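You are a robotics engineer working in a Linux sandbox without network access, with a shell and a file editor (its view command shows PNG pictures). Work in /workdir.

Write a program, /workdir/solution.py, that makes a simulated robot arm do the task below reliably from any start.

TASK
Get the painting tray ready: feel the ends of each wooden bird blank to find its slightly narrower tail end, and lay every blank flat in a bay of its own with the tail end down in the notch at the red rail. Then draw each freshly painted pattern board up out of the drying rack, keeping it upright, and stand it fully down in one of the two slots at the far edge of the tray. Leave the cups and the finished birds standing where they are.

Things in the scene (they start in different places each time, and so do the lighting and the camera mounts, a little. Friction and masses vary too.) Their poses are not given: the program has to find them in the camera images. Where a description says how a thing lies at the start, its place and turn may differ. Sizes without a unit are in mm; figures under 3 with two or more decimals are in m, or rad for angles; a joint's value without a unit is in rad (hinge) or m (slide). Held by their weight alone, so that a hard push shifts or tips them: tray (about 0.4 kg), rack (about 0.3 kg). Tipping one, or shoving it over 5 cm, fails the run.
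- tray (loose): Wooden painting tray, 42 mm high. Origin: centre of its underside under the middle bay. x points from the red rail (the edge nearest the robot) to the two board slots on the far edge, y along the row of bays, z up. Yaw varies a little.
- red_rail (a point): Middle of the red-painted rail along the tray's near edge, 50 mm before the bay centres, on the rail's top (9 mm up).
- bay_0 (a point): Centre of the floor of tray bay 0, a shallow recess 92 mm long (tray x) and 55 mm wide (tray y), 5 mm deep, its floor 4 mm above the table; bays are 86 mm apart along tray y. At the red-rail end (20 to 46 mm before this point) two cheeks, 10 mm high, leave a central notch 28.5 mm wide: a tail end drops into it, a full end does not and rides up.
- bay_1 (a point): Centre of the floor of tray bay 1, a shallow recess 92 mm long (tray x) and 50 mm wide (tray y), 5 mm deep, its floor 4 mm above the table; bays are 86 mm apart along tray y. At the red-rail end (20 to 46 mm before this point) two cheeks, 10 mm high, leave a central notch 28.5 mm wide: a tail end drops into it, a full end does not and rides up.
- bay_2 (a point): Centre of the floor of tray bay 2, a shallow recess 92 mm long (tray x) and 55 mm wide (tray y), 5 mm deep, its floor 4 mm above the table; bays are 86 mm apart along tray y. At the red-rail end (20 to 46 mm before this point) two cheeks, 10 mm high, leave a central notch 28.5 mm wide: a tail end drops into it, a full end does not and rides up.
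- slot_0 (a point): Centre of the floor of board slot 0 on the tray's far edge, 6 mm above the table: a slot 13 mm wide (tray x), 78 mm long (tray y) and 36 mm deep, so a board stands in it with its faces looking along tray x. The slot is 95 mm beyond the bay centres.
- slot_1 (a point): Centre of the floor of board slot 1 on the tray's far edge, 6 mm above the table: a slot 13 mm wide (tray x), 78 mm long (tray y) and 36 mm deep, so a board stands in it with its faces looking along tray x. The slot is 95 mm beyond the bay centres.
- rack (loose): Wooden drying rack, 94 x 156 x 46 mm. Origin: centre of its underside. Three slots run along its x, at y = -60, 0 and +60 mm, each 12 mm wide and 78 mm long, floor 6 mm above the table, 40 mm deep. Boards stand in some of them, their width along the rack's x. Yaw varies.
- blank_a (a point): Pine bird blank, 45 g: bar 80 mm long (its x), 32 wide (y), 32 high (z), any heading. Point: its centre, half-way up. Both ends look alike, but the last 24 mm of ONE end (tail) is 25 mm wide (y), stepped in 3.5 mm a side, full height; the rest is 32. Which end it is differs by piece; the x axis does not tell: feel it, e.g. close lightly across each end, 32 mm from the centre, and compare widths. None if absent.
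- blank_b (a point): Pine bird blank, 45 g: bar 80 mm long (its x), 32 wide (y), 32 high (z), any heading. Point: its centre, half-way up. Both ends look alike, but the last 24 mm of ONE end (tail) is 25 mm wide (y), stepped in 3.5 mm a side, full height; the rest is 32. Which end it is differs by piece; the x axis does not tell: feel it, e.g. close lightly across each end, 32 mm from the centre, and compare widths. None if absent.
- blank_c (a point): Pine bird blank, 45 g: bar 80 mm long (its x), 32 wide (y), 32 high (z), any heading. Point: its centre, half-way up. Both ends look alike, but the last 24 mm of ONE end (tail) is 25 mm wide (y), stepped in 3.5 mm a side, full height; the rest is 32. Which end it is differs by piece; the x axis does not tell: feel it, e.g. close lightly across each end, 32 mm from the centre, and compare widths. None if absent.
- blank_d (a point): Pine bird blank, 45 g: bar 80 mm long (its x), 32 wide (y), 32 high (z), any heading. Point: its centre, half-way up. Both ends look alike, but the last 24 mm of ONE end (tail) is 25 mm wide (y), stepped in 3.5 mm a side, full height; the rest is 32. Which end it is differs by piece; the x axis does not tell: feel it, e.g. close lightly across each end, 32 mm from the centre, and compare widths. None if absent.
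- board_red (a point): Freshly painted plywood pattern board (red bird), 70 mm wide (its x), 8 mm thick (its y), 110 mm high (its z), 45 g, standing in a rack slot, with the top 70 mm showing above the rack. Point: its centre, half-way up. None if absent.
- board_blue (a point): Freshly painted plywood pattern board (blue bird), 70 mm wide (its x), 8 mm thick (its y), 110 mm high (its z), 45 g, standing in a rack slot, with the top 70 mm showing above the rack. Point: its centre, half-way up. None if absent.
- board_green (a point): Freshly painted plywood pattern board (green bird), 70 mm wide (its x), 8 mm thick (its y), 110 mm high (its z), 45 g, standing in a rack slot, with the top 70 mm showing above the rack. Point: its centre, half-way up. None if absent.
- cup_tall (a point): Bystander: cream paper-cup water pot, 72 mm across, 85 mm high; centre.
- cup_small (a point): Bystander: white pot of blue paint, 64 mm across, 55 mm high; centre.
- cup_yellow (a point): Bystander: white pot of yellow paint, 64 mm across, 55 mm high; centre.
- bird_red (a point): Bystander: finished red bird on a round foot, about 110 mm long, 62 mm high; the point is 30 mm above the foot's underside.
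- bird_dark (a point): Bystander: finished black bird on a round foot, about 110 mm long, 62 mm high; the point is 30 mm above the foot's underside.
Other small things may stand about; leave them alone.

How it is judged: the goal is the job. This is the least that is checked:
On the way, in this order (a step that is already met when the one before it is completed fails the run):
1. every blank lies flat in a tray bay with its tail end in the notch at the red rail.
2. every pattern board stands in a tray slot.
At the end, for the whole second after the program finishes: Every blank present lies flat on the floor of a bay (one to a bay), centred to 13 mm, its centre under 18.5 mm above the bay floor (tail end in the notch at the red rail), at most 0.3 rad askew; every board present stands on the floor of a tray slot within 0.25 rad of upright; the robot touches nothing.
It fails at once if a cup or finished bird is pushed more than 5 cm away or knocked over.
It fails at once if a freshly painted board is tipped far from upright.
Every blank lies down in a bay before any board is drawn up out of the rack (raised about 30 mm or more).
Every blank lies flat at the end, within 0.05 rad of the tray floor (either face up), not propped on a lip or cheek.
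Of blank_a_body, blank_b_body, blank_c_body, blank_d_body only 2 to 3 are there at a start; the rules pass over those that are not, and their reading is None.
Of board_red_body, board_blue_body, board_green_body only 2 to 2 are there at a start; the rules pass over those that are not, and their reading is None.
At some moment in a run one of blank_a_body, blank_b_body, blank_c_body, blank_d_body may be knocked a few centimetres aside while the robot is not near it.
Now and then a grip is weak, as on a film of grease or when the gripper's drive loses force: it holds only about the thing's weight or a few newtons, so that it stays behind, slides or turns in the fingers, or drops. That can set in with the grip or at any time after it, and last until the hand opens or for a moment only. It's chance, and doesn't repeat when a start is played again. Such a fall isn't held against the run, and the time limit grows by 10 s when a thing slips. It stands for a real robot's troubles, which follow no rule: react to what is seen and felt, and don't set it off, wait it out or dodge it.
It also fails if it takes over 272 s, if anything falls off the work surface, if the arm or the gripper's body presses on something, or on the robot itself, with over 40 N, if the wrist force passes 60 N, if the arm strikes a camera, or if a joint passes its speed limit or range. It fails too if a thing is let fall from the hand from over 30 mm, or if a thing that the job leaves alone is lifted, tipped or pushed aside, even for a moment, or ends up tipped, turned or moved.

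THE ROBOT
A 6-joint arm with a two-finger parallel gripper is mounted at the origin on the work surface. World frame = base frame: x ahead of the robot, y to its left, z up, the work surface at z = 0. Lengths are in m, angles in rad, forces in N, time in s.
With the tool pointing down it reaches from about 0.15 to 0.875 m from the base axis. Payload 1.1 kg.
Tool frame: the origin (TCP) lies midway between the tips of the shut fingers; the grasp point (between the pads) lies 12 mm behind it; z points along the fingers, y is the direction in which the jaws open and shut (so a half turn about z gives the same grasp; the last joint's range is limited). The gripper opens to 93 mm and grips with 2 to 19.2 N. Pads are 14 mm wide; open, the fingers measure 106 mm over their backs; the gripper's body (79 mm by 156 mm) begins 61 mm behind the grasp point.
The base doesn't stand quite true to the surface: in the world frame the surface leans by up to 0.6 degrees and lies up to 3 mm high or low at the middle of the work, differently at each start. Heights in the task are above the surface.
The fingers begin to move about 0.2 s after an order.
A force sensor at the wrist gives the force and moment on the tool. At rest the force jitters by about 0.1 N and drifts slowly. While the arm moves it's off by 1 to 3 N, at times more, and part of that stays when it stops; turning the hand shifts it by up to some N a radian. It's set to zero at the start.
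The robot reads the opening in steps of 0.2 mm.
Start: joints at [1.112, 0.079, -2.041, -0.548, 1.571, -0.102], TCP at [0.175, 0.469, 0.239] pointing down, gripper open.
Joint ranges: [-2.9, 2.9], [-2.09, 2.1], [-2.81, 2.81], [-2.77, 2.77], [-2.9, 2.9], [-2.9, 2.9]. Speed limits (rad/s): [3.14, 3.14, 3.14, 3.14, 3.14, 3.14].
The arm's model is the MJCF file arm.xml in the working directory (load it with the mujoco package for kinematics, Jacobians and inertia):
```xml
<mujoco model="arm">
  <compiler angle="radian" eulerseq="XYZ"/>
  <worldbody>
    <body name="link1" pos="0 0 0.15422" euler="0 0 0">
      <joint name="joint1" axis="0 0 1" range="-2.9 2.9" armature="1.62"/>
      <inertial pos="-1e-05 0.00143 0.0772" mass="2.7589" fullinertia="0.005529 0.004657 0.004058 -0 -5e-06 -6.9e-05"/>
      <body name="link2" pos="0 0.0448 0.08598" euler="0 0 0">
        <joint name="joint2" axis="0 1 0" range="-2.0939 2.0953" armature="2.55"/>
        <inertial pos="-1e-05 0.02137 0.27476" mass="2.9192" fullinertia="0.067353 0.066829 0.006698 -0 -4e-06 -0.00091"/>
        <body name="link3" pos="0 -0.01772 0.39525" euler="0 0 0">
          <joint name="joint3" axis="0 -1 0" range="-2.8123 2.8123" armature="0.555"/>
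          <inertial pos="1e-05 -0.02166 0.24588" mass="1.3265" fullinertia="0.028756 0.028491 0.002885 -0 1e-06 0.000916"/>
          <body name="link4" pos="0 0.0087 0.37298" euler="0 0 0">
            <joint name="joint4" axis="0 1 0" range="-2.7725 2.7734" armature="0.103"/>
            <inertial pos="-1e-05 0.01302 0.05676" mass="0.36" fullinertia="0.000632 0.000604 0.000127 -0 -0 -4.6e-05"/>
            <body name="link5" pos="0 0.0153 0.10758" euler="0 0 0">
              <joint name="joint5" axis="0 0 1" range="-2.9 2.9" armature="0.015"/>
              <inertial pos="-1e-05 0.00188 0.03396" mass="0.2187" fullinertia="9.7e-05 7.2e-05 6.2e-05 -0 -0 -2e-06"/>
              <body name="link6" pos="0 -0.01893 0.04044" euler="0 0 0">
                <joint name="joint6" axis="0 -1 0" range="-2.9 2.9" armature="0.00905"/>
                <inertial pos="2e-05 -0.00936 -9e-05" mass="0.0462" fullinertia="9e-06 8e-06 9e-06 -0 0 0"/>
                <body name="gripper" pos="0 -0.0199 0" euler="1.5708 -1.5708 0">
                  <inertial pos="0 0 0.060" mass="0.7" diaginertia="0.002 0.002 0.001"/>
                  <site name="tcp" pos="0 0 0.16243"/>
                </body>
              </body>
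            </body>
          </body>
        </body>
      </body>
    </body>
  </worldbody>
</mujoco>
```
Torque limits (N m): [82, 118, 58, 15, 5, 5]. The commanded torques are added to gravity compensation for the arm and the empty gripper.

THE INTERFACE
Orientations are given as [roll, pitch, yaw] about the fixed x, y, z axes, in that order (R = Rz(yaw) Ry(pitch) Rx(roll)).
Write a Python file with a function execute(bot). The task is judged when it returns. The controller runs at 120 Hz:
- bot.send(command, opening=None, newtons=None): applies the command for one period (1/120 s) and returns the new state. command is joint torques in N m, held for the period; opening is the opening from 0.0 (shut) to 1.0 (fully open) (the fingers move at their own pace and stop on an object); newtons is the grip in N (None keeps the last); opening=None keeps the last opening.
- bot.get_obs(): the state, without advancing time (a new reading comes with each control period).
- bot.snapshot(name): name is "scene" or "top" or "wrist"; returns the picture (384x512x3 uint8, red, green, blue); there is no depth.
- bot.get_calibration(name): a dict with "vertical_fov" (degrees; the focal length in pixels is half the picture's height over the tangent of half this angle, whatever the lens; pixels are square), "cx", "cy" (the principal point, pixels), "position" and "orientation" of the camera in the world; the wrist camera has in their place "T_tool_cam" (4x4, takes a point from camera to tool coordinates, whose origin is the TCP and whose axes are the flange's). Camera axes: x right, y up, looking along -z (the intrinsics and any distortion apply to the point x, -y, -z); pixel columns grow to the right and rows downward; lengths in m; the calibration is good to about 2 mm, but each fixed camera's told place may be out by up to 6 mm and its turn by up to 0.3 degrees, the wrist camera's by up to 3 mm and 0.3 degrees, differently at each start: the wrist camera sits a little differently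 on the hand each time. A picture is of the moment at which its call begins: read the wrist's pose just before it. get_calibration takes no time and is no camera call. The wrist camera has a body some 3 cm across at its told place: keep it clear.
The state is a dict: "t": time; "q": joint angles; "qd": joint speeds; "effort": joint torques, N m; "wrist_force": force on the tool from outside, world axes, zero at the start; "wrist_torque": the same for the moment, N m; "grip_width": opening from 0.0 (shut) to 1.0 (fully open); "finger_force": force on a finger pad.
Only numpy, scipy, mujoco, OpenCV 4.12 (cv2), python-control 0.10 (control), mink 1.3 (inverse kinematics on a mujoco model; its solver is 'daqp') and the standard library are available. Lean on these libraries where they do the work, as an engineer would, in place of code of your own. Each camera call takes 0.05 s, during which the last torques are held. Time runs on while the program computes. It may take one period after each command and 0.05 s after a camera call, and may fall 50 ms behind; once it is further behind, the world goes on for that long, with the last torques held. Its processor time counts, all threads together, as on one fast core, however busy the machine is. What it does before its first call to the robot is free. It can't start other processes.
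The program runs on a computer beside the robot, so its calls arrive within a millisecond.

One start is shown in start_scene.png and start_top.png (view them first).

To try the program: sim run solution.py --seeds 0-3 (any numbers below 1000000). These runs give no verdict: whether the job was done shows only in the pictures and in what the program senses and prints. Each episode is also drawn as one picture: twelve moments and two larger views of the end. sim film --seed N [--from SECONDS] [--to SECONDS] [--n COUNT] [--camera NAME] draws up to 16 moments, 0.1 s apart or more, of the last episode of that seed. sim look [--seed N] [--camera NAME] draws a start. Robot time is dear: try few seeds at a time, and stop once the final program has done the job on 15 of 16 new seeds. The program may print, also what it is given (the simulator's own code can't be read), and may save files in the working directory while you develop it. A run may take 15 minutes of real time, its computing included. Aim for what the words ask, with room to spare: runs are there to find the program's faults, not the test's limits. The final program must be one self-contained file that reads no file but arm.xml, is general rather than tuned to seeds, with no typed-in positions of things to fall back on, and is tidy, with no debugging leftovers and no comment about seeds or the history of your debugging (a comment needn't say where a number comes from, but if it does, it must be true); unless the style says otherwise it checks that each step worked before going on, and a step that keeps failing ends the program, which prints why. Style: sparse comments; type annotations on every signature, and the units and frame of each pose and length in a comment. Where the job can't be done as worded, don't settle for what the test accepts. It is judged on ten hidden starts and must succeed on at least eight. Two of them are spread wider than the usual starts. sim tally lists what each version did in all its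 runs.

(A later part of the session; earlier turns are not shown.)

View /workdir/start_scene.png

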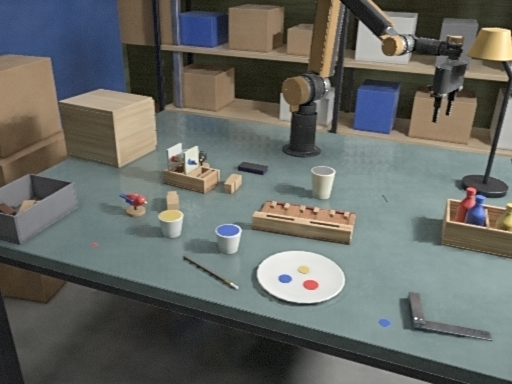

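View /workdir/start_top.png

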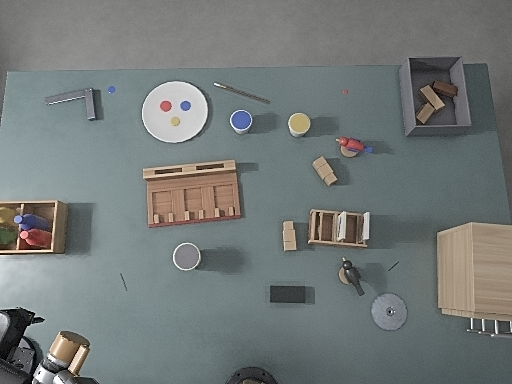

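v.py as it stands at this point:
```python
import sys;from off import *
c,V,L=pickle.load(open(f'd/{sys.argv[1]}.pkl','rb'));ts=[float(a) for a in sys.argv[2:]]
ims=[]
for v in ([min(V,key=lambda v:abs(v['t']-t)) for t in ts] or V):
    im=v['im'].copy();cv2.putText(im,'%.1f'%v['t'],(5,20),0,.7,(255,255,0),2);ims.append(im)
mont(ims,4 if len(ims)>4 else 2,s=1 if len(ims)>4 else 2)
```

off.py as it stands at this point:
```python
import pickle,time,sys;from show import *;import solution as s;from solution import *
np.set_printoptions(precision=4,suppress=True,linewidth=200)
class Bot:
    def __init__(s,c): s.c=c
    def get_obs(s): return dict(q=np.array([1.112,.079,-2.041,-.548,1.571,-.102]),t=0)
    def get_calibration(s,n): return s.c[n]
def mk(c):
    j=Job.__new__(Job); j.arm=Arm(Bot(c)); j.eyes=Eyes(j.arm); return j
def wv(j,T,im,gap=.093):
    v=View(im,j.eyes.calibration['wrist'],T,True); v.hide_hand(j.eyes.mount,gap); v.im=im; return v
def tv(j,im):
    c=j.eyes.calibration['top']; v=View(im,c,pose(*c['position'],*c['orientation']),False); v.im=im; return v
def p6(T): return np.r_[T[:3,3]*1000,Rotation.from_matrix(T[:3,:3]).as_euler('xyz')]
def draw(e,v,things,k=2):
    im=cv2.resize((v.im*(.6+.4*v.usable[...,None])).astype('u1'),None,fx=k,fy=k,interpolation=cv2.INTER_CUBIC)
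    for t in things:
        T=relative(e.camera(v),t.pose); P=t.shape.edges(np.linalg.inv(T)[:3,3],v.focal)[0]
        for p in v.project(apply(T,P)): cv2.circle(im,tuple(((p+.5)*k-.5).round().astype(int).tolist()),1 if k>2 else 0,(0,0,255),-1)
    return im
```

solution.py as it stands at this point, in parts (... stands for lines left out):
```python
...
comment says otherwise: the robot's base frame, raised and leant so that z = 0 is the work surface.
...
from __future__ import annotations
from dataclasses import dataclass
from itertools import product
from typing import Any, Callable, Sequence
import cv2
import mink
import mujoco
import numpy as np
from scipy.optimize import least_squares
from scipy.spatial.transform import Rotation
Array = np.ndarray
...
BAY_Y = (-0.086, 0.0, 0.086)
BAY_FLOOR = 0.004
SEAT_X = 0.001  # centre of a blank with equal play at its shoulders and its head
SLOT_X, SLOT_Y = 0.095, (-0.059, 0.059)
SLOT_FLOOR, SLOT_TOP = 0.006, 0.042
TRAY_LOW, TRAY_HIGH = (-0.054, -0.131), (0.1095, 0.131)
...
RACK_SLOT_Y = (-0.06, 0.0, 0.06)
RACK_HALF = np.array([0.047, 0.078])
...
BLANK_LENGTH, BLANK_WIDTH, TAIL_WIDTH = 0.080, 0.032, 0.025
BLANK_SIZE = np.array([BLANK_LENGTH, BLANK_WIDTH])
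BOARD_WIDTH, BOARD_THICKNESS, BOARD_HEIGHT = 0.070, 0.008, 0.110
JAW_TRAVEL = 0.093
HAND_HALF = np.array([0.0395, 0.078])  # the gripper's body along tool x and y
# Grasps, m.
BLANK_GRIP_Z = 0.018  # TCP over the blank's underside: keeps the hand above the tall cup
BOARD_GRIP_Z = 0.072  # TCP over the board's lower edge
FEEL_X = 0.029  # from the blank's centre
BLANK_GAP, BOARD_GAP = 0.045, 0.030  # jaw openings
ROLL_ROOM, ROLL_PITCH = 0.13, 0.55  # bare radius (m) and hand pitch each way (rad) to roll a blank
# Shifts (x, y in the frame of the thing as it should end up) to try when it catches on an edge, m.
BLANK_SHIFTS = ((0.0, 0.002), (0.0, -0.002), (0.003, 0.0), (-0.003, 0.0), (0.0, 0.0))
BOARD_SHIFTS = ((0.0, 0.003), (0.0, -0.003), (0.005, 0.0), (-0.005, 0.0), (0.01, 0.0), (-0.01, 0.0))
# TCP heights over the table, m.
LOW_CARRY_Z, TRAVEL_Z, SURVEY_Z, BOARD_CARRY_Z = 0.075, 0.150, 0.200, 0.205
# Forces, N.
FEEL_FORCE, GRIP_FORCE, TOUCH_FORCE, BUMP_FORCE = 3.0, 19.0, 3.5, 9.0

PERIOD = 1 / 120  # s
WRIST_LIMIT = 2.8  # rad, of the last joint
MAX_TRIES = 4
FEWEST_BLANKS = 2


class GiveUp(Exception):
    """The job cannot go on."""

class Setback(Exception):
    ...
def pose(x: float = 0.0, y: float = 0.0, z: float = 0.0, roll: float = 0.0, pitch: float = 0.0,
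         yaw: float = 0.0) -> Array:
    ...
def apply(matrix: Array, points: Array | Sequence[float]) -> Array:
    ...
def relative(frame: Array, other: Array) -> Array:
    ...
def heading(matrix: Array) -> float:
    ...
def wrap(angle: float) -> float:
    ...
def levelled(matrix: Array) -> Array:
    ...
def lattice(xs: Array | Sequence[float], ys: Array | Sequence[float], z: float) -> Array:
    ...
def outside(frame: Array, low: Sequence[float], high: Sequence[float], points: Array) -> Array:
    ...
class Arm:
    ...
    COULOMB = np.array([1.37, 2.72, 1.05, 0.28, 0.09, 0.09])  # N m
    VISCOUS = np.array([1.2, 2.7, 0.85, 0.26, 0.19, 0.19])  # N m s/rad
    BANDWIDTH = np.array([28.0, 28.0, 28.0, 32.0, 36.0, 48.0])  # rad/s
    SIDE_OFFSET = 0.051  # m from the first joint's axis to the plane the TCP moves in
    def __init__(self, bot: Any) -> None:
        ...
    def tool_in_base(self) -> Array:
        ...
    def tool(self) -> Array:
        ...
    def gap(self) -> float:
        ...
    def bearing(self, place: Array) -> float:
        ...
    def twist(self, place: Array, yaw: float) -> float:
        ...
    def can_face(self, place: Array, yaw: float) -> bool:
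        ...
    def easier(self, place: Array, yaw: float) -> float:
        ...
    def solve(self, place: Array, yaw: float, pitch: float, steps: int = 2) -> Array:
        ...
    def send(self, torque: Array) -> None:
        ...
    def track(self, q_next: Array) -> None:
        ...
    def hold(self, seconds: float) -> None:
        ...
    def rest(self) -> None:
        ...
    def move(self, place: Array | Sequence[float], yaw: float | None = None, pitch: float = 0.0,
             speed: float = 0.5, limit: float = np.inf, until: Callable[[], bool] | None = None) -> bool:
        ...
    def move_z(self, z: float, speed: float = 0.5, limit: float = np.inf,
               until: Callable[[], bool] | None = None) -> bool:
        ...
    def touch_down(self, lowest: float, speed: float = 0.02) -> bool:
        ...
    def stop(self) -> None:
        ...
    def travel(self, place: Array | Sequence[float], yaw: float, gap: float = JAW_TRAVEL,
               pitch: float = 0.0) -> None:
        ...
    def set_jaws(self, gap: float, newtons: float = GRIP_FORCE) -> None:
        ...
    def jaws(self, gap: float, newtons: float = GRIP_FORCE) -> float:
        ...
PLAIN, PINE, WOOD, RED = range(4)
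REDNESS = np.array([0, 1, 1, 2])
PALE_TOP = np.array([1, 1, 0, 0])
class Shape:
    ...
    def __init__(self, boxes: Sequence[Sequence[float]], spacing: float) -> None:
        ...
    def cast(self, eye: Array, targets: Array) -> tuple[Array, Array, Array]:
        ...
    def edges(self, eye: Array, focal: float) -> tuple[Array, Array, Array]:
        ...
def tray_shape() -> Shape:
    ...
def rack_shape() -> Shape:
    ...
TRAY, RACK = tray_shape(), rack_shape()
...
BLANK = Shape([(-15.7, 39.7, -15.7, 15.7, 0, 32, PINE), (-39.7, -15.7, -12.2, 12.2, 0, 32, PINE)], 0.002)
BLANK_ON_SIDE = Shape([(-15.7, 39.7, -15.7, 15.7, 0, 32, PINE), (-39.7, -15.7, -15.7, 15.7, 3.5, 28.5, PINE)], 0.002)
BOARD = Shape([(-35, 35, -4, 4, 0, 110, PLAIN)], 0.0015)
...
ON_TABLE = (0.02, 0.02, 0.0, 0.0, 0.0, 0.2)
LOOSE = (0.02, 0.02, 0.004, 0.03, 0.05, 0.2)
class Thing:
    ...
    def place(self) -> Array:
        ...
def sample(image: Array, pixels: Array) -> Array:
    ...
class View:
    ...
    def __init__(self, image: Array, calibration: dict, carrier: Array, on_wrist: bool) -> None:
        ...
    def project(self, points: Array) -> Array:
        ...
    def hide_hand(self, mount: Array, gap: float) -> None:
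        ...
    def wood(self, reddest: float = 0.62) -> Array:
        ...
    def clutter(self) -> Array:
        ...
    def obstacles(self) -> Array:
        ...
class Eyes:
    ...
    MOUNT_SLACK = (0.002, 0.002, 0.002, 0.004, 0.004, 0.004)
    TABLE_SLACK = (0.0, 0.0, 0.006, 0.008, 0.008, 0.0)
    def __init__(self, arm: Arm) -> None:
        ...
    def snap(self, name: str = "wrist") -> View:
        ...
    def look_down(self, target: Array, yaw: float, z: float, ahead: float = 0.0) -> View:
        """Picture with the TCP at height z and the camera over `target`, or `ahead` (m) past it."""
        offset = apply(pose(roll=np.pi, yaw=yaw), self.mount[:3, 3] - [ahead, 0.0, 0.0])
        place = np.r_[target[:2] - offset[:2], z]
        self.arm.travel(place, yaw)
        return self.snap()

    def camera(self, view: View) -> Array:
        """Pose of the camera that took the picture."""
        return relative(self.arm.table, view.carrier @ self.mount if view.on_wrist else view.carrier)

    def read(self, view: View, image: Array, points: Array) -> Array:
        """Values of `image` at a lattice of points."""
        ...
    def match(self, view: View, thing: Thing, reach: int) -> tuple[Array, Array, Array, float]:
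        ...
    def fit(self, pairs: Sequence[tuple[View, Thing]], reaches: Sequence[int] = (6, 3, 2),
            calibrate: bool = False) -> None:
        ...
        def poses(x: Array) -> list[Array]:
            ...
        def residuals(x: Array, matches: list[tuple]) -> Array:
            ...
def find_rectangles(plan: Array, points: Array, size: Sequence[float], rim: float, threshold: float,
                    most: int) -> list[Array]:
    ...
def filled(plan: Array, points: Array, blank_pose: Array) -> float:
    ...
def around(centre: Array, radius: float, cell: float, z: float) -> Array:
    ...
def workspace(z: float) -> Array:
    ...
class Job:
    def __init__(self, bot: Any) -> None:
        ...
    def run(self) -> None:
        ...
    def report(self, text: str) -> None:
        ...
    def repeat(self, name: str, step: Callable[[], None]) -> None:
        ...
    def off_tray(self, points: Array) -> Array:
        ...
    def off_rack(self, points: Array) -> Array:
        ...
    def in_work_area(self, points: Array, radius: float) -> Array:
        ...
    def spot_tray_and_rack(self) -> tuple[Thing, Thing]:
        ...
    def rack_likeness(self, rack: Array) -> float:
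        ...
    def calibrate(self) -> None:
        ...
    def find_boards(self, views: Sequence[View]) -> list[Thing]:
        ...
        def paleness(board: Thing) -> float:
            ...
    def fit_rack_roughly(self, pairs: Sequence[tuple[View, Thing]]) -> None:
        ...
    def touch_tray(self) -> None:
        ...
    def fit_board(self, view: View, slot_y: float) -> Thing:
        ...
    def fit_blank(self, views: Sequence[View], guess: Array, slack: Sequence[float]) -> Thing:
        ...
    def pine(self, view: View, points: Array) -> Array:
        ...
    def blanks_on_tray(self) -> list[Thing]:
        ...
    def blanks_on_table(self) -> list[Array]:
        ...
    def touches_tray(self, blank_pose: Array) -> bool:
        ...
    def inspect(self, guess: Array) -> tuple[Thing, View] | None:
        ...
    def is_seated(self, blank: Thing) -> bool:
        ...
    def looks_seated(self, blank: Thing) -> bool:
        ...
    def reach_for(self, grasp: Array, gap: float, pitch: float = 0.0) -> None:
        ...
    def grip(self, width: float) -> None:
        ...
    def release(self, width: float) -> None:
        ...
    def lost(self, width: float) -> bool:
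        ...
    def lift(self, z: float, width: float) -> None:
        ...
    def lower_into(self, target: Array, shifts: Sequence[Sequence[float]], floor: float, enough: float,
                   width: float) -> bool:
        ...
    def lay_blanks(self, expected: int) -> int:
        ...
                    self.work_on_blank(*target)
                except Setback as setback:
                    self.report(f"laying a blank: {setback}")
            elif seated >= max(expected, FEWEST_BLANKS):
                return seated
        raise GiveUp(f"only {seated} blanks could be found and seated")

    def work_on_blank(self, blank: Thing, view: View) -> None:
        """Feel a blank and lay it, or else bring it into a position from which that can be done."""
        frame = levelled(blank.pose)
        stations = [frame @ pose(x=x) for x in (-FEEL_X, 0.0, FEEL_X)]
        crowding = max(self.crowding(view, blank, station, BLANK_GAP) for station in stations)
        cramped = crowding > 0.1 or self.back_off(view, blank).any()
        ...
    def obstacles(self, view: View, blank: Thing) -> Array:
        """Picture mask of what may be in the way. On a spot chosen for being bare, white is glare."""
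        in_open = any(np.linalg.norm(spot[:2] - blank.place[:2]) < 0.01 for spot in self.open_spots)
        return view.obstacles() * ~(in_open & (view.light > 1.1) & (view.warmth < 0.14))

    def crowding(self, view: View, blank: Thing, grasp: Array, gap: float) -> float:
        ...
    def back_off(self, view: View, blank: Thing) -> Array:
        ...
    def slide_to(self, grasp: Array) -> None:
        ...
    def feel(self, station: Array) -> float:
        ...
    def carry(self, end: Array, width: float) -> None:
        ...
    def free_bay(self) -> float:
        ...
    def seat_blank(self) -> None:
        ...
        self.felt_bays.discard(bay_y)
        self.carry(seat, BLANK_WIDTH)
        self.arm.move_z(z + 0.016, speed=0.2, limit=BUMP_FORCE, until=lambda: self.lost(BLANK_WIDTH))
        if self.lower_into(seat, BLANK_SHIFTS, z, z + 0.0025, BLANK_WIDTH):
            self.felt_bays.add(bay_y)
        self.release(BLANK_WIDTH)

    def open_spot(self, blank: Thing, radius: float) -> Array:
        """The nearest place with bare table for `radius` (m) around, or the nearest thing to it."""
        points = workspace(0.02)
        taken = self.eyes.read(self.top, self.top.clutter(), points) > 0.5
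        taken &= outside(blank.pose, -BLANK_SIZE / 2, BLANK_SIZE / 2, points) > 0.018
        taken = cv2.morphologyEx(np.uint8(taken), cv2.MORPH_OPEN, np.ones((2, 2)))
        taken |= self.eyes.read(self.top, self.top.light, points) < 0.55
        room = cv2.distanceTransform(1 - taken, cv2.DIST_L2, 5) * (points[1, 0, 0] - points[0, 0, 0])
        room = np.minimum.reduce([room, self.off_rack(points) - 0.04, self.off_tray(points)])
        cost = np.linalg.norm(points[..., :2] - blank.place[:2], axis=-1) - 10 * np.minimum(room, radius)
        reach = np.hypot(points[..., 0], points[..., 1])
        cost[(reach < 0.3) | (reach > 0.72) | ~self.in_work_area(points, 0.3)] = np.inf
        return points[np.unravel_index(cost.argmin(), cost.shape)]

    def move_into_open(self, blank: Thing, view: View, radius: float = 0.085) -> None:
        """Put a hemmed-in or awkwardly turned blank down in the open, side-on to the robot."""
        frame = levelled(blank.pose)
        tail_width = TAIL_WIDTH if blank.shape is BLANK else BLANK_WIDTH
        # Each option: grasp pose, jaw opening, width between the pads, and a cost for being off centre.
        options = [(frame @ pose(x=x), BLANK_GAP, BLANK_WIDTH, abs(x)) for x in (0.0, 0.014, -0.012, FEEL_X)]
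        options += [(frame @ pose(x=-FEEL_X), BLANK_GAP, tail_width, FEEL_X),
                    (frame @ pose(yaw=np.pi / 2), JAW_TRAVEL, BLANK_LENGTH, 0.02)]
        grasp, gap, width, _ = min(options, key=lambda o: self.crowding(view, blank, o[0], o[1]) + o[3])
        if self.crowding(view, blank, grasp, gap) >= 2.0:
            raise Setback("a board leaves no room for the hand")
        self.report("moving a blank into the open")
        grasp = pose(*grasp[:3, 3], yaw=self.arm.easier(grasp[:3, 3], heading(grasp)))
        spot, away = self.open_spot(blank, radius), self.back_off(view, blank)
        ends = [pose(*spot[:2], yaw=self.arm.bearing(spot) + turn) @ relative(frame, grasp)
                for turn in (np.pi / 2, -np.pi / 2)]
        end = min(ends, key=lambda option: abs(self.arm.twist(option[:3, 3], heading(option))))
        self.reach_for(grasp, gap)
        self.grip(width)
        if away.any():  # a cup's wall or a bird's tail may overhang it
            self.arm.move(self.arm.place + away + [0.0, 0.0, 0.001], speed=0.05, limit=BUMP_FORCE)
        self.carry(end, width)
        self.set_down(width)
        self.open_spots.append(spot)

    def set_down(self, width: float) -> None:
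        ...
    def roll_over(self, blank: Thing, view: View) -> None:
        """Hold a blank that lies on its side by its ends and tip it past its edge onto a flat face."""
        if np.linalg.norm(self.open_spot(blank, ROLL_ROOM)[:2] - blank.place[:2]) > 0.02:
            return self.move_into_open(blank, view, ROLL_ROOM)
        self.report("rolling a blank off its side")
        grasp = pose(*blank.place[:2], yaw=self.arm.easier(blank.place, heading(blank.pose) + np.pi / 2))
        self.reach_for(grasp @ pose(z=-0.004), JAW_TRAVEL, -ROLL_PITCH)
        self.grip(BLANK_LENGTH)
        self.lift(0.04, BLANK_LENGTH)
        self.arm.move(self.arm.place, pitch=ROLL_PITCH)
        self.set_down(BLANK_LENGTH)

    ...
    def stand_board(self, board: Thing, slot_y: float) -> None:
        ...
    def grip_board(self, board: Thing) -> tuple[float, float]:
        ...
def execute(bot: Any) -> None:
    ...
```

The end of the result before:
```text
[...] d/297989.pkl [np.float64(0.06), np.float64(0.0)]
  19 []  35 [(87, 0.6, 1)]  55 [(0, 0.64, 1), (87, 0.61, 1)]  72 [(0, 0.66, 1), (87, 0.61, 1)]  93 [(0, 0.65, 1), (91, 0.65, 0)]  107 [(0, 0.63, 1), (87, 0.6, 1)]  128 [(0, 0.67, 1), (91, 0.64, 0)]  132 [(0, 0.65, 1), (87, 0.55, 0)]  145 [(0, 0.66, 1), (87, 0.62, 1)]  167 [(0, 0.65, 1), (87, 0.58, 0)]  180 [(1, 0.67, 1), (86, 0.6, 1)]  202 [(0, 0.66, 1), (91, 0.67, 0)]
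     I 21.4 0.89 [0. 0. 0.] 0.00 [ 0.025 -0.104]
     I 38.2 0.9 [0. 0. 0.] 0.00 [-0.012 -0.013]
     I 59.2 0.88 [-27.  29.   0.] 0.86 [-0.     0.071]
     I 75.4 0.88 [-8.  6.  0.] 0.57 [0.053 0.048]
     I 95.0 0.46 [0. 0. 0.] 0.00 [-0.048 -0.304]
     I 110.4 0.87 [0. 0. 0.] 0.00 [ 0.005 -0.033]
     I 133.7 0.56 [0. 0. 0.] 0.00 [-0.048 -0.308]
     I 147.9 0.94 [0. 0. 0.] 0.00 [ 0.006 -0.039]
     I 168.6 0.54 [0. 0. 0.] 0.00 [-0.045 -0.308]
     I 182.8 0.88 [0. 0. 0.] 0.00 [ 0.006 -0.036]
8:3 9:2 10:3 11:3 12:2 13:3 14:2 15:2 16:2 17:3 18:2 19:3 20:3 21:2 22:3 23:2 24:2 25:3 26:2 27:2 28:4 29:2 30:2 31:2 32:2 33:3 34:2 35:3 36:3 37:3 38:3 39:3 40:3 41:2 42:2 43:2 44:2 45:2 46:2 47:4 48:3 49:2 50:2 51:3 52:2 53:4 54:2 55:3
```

```bash
cd /workdir; python - <<'E'
s=open('solution.py').read()
def rep(a,b):
    global s
    assert a in s,a
    s=s.replace(a,b)
rep("""        if np.linalg.norm(self.open_spot(blank, ROLL_ROOM)[:2] - blank.place[:2]) > 0.02:
            return self.move_into_open(blank, view, ROLL_ROOM)
""","""        if not self.in_open(blank) and np.linalg.norm(self.open_spot(blank)[:2] - blank.place[:2]) > 0.02:
            return self.move_into_open(blank, view)
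""")
rep("view: View, radius: float = 0.085)","view: View)")
rep("self.open_spot(blank, radius)","self.open_spot(blank)")
rep('''    def open_spot(self, blank: Thing, radius: float) -> Array:
        """The nearest place with bare table for `radius` (m) around, or the nearest thing to it."""
''','''    def in_open(self, blank: Thing) -> bool:
        return any(np.linalg.norm(spot[:2] - blank.place[:2]) < 0.015 for spot in self.open_spots)

    def open_spot(self, blank: Thing) -> Array:
        """The nearest place with enough bare table round it to work on the blank, or the next best."""
        radius = WORK_ROOM if blank.shape is BLANK else ROLL_ROOM
''')
rep("""        in_open = any(np.linalg.norm(spot[:2] - blank.place[:2]) < 0.01 for spot in self.open_spots)
        return view.obstacles() * ~(in_open & (""","""        return view.obstacles() * ~(self.in_open(blank) & (""")
rep("ROLL_ROOM, ROLL_PITCH = 0.13, 0.55  # bare radius (m) and hand pitch each way (rad) to roll a blank","WORK_ROOM, ROLL_ROOM = 0.085, 0.13  # radius of bare table wanted to feel a blank, and to roll one")
rep("MAX_TRIES = 4","ROLL_PITCH = 0.55  # rad, of the hand each way from straight down\nMAX_TRIES = 4")
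open('solution.py','w').write(s)
E
awk 'length>120{print FILENAME": "FNR}' solution.py; sim run dev.py --seeds 31,40; for f in $(ls -t d/*.txt | head -2); do echo $f; grep -E 'crowd|back|stood|board|touch True' $f; done; sim tally | tail -2
```

```text
seed 31: ran (204.85 s, 11.37 s of it while the program computed)
  peaks (forces smoothed over 0.04 s; joint_speed as a share of its limit): {'wrist_N': 5.76, 'joint_speed': 0.7}
  printed:
    tag 262915
    27 s: a blank's ends feel 24.8 and 31.9 mm wide
    45 s: a blank's ends feel 24.8 and 31.9 mm wide
    93 s: moving a blank into the open
    98 s: laying a blank: the grip gave way while lifting
    105 s: moving a blank into the open
    129 s: a blank's ends feel 24.8 and 31.9 mm wide
    141 s: moving a blank into the open
    146 s: laying a blank: the grip gave way while lifting
    Stopped: only 2 blanks could be found and seated
      WEAK 96.97-97.45 F 1.4 gap 31.9 z 22
      WEAK 145.26-145.73 F 4.1 gap 31.9 z 23
seed 40: ran (128.33 s, 4.99 s of it while the program computed)
  peaks (forces smoothed over 0.04 s; joint_speed as a share of its limit): {'wrist_N': 6.56, 'joint_speed': 0.7}
  printed:
    tag 297989
    27 s: a blank's ends feel 24.8 and 31.9 mm wide
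    46 s: a blank's ends feel 25.1 and 31.9 mm wide
    59 s: moving a blank into the open
    85 s: a blank's ends feel 24.8 and 31.9 mm wide
    Done: 3 blanks laid, 2 boards stood.
seed 31 drawn, picture: /workdir/pics/film_15_31.png
seed 40 drawn, picture: /workdir/pics/film_15_40.png
2 run
d/262915.txt
14.9 touch True [617.18 292.45  41.3 ]
32.3 touch True [524.47 379.6   21.82]
50.9 touch True [523.55 293.53  21.36]
59.2 board [ 1.53 -0.46] 0.80
68.2 touch True [618.58 351.4   77.65]
70.1 stood [95.35 59.43  6.    0.    0.   90.15] 0.00
73.2 board [  0.2  -60.24] 0.85
84.8 touch True [617.03 233.24  77.85]
86.6 stood [ 95.25 -58.48   6.     0.     0.    90.14] 0.00
92.6 crowd 1.79
92.6 crowd 1.79
92.6 crowd 2.00
104.6 crowd 1.82
104.6 crowd 1.82
104.6 crowd 2.00
112.9 touch True [543.59  30.11  18.25]
133.8 touch True [523.72 294.72  21.78]
140.9 crowd 2.00
140.9 crowd 2.00
140.9 crowd 2.00
d/297989.txt
14.4 touch True [567.06 276.5   44.45]
30.9 touch True [485.08 374.17  21.94]
51.5 touch True [473.95 288.9   22.06]
59.3 crowd 0.86
59.3 crowd 0.77
59.3 crowd 0.86
59.3 crowd 1.00
59.3 crowd 0.29
59.3 crowd 0.77
59.3 back [-27.08  29.44   0.  ]
68.3 touch True [ 360.03 -177.07   17.91]
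90.6 touch True [463.06 203.58  22.04]
98.7 board [-1.31 60.  ] 0.88
107.4 touch True [575.02 335.24  77.94]
109.2 stood [95.12 56.37  6.    0.    0.   90.24] 0.00
111.9 board [-0.47  0.05] 0.94
120.4 touch True [560.   218.18  77.98]
122.2 stood [ 95.46 -58.72   6.     0.     0.    90.24] 0.00
version 7, dev.py: 2 runs, on seeds 31,40; peak wrist force 7 N, highest fall 0 mm, largest shift of a thing to be left alone 4 mm
The program as it stands hasn't run.
```

```bash
cd /workdir; grep -v -E 'crowd|lift' d/262915.txt | sed -n '18,70p'; python v.py 262915 54 88.5 89.2 92.6 104.6 138 140.9 200; cp m.png m3.png; python -c "
from off import *
c,V,L=pickle.load(open('d/297989.pkl','rb'))
T=[v for v in V if not v['w']];print([v['t'] for v in T])
mont([v['im'][200:290,290:400] for v in T],4,s=4)
for r in L[(L[:,0]>61)&(L[:,0]<67)][::12]: print('%.2f'%r[0],r[7:10].round(2),'%.1f %.1f'%(r[10]*1e3,r[11]),(r[12:15]*1e3).round())"
```

View /workdir/m3.png

View /workdir/m.png

```text
67.8 touch False [618.22 351.12  83.83]
68.2 touch True [618.58 351.4   77.65]
70.1 stood [95.35 59.43  6.    0.    0.   90.15] 0.00
73.2 board [  0.2  -60.24] 0.85
84.4 touch False [616.56 233.16  83.83]
84.8 touch True [617.03 233.24  77.85]
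86.6 stood [ 95.25 -58.48   6.     0.     0.    90.14] 0.00
88.0 tray [522.3  293.57  -0.81] 0.64 hue 23.88 
    [ 1.51  0.16  4.5  -0.16  0.77 -0.28] 0.65 True True 
    [ 5.61 86.47  3.51 -0.03  0.69  0.11] 0.64 True True
90.1 table [648. 255. -84.]
92.6 inspect (array([542.99, 296.55,   4.  ,  -4.42,   0.11, 179.08]), 0.49, False)
97.4 touch False [543.36 296.    22.01]
100.0 tray [522.44 294.66  -1.18] 0.62 hue 23.88 
    [ 5.6  86.17  3.6  -0.19  0.63  0.2 ] 0.65 True True 
    [ 0.53  1.52  4.34 -0.6   1.65  0.11] 0.63 True True
102.1 table [648. 258. -84.]
104.6 inspect (array([542.88, 299.09,   4.  ,  -4.33,  -0.11, 178.83]), 0.48, False)
112.9 touch True [543.59  30.11  18.25]
116.1 tray [522.38 294.67  -1.2 ] 0.65 hue 23.91 
    [ 5.63 86.2   3.55 -0.14  0.69  0.18] 0.64 True True
118.0 table [648. 258. -84.] [549.  51. -84.]
120.5 inspect None
123.3 inspect (array([542.91,  50.37,   0.  ,   0.  ,   0.  , -88.16]), 0.91, True)
133.8 touch True [523.72 294.72  21.78]
136.3 tray [522.39 294.71  -1.19] 0.62 hue 23.89 
    [ 1.29  0.28  4.44 -0.18  1.4  -0.32] 0.66 True True 
    [ 5.55 86.09  3.57 -0.31  0.7   0.14] 0.64 True True
138.4 table [648. 258. -84.]
140.9 inspect (array([544.23, 297.32,   4.79,  -3.81,   0.19, 178.39]), 0.42, True)
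145.7 touch False [544.63 296.62  22.84]
148.3 tray [522.56 295.76  -1.58] 0.61 hue 23.91 
    [ 5.45 85.98  3.49 -0.32  0.79  0.36] 0.65 True True 
    [ 0.67  1.29  4.27 -0.76  1.69 -0.24] 0.62 True True
150.5 table [645. 258. -84.]
153.0 inspect None
155.6 tray [522.52 295.81  -1.59] 0.61 hue 23.88 
    [ 5.47 85.87  3.5  -0.37  0.64  0.25] 0.65 True True 
    [ 0.72  0.67  4.18 -1.89  1.81 -0.25] 0.62 True True
157.7 table [645. 258. -84.]
160.2 inspect None
162.8 tray [522.54 295.81  -1.6 ] 0.60 hue 23.89 
    [ 5.47 85.8   3.55 -0.54  0.64  0.29] 0.66 True True 
    [ 0.8   0.53  4.31 -2.14  1.62 -0.17] 0.62 True True
164.9 table [645. 258. -84.]
167.4 inspect None
170.0 tray [522.53 295.78  -1.6 ] 0.62 hue 23.84 
    [ 5.48 85.85  3.48 -0.49  0.62  0.3 ] 0.66 True True 
    [ 0.8   0.21  4.36 -2.78  1.63 -0.22] 0.61 True True
172.1 table [645. 258. -84.]
174.6 inspect None
177.2 tray [522.54 295.82  -1.59] 0.60 hue 23.83 
    [ 5.5  85.85  3.46 -0.44  0.59  0.27] 0.65 True True 
[0.1583, 18.875, 35.425, 55.9833, 73.9083, 95.175, 126.8]
61.01 [-0.05 -0.42 -0.28] 92.9 0.0 [ 388. -239.  150.]
61.11 [-0.07 -0.45 -0.36] 92.9 0.0 [ 388. -239.  150.]
61.21 [-0.1  -0.41 -0.3 ] 92.9 0.0 [ 388. -239.  150.]
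61.31 [-0.02 -0.39  0.18] 92.9 0.0 [ 388. -239.  149.]
61.41 [-0.02 -0.12  1.96] 92.9 0.0 [ 388. -239.  141.]
61.51 [0.61 0.32 1.09] 92.9 0.0 [ 388. -239.  124.]
61.61 [ 0.24 -0.4   0.31] 92.9 0.0 [ 388. -239.  101.]
61.71 [ 0.03 -0.51 -0.28] 92.9 0.0 [ 388. -239.   76.]
61.81 [ 0.29 -1.23 -0.42] 92.9 0.0 [ 388. -239.   57.]
61.91 [ 0.29 -0.5  -1.24] 92.9 0.0 [ 388. -239.   46.]
62.01 [ 0.11 -0.28 -0.51] 92.9 0.0 [ 388. -239.   43.]
62.11 [-0.01 -0.16  0.13] 92.9 0.0 [ 388. -239.   43.]
62.21 [-0.19 -0.49  0.39] 92.9 0.0 [ 388. -239.   41.]
62.31 [ 0.33 -0.35  0.23] 92.9 0.0 [ 388. -239.   37.]
62.41 [ 0.58 -0.74  0.5 ] 92.9 0.0 [ 388. -239.   31.]
62.51 [0.   0.06 0.17] 92.9 0.0 [ 388. -239.   25.]
62.61 [ 0.25 -0.29  0.57] 92.9 0.0 [ 388. -239.   21.]
62.71 [-0.3  -0.18 -0.15] 92.9 0.0 [ 388. -239.   18.]
62.81 [-0.09 -0.21  0.07] 92.9 0.0 [ 388. -239.   18.]
62.91 [-0.02 -0.4   0.09] 92.9 0.0 [ 388. -239.   18.]
63.01 [-0.13 -0.46  0.02] 92.9 0.0 [ 388. -239.   18.]
63.11 [-0.18 -0.43 -0.05] 79.8 3.0 [ 388. -239.   18.]
63.21 [-0.1  -0.35 -0.65] 79.8 3.0 [ 388. -239.   18.]
63.31 [-0.11 -0.42 -0.91] 79.8 19.0 [ 388. -239.   18.]
63.41 [-0.18 -0.37 -1.02] 79.8 19.0 [ 388. -239.   18.]
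63.51 [ 0.01 -0.44 -1.01] 79.8 19.0 [ 388. -239.   18.]
63.61 [-0.07 -0.44 -0.99] 79.8 19.0 [ 388. -239.   18.]
63.71 [ 0.06 -0.4  -1.02] 79.8 19.0 [ 388. -239.   18.]
63.81 [ 0.14 -0.43 -0.98] 79.8 19.0 [ 387. -239.   18.]
63.91 [ 0.19 -0.5  -0.91] 79.8 19.0 [ 386. -238.   18.]
64.01 [ 0.21 -0.39 -0.88] 79.8 19.0 [ 385. -236.   18.]
64.11 [ 0.27 -0.36 -0.98] 79.8 19.0 [ 383. -234.   18.]
64.21 [ 0.51 -0.09 -0.44] 79.8 19.0 [ 380. -231.   18.]
64.31 [-0.02 -0.32 -0.5 ] 79.8 19.0 [ 377. -227.   18.]
64.41 [-0.2  -0.66 -0.33] 79.8 19.0 [ 373. -224.   19.]
64.51 [ 0.47 -0.63 -0.68] 79.8 19.0 [ 370. -220.   19.]
64.61 [-0.38 -0.64 -0.79] 79.8 19.0 [ 367. -217.   19.]
64.71 [ 0.3  -0.7  -0.43] 79.8 19.0 [ 364. -214.   19.]
64.81 [-0.1  -0.38 -0.7 ] 79.8 19.0 [ 363. -212.   19.]
64.91 [-0.12 -0.41 -0.74] 79.8 19.0 [ 361. -210.   19.]
65.01 [ 0.03 -0.43 -0.6 ] 79.8 19.0 [ 361. -210.   19.]
65.11 [ 0.   -0.54 -0.45] 79.8 19.0 [ 360. -209.   19.]
65.21 [-0.18 -0.45 -0.88] 79.8 19.0 [ 360. -209.   20.]
65.31 [-0.13 -0.22 -1.43] 79.8 19.0 [ 360. -209.   27.]
65.41 [-0.49  0.34 -0.41] 79.8 19.0 [ 360. -209.   45.]
65.51 [-0.25  0.73 -1.43] 79.8 19.0 [ 360. -209.   72.]
65.61 [-0.63 -0.8   0.32] 79.8 19.0 [ 360. -209.  102.]
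65.71 [-0.58 -0.88  0.23] 79.8 19.0 [ 360. -209.  128.]
65.81 [-0.61 -1.05  0.51] 79.8 19.0 [ 360. -209.  144.]
65.91 [ 0.26 -0.7   0.03] 79.8 19.0 [ 360. -209.  150.]
66.01 [ 0.42 -1.48  0.05] 79.8 19.0 [ 360. -209.  150.]
66.11 [-0.24 -1.78  0.32] 79.8 19.0 [ 360. -196.  150.]
66.21 [-0.12  0.16  0.51] 79.8 19.0 [ 360. -180.  150.]
66.31 [ 0.13 -0.33 -0.26] 79.8 19.0 [ 360. -177.  150.]
66.41 [ 0.49 -0.57  0.02] 79.8 19.0 [ 360. -177.  149.]
66.51 [0.29 0.06 0.68] 79.8 19.0 [ 360. -177.  143.]
66.61 [ 0.03 -0.03 -0.35] 79.8 19.0 [ 360. -177.  133.]
66.71 [ 0.   -0.88 -0.15] 79.8 19.0 [ 360. -177.  117.]
66.81 [-0.07 -0.26  0.26] 79.8 19.0 [ 360. -177.   98.]
66.91 [ 0.3  -0.24 -0.03] 79.8 19.0 [ 360. -177.   78.]
```

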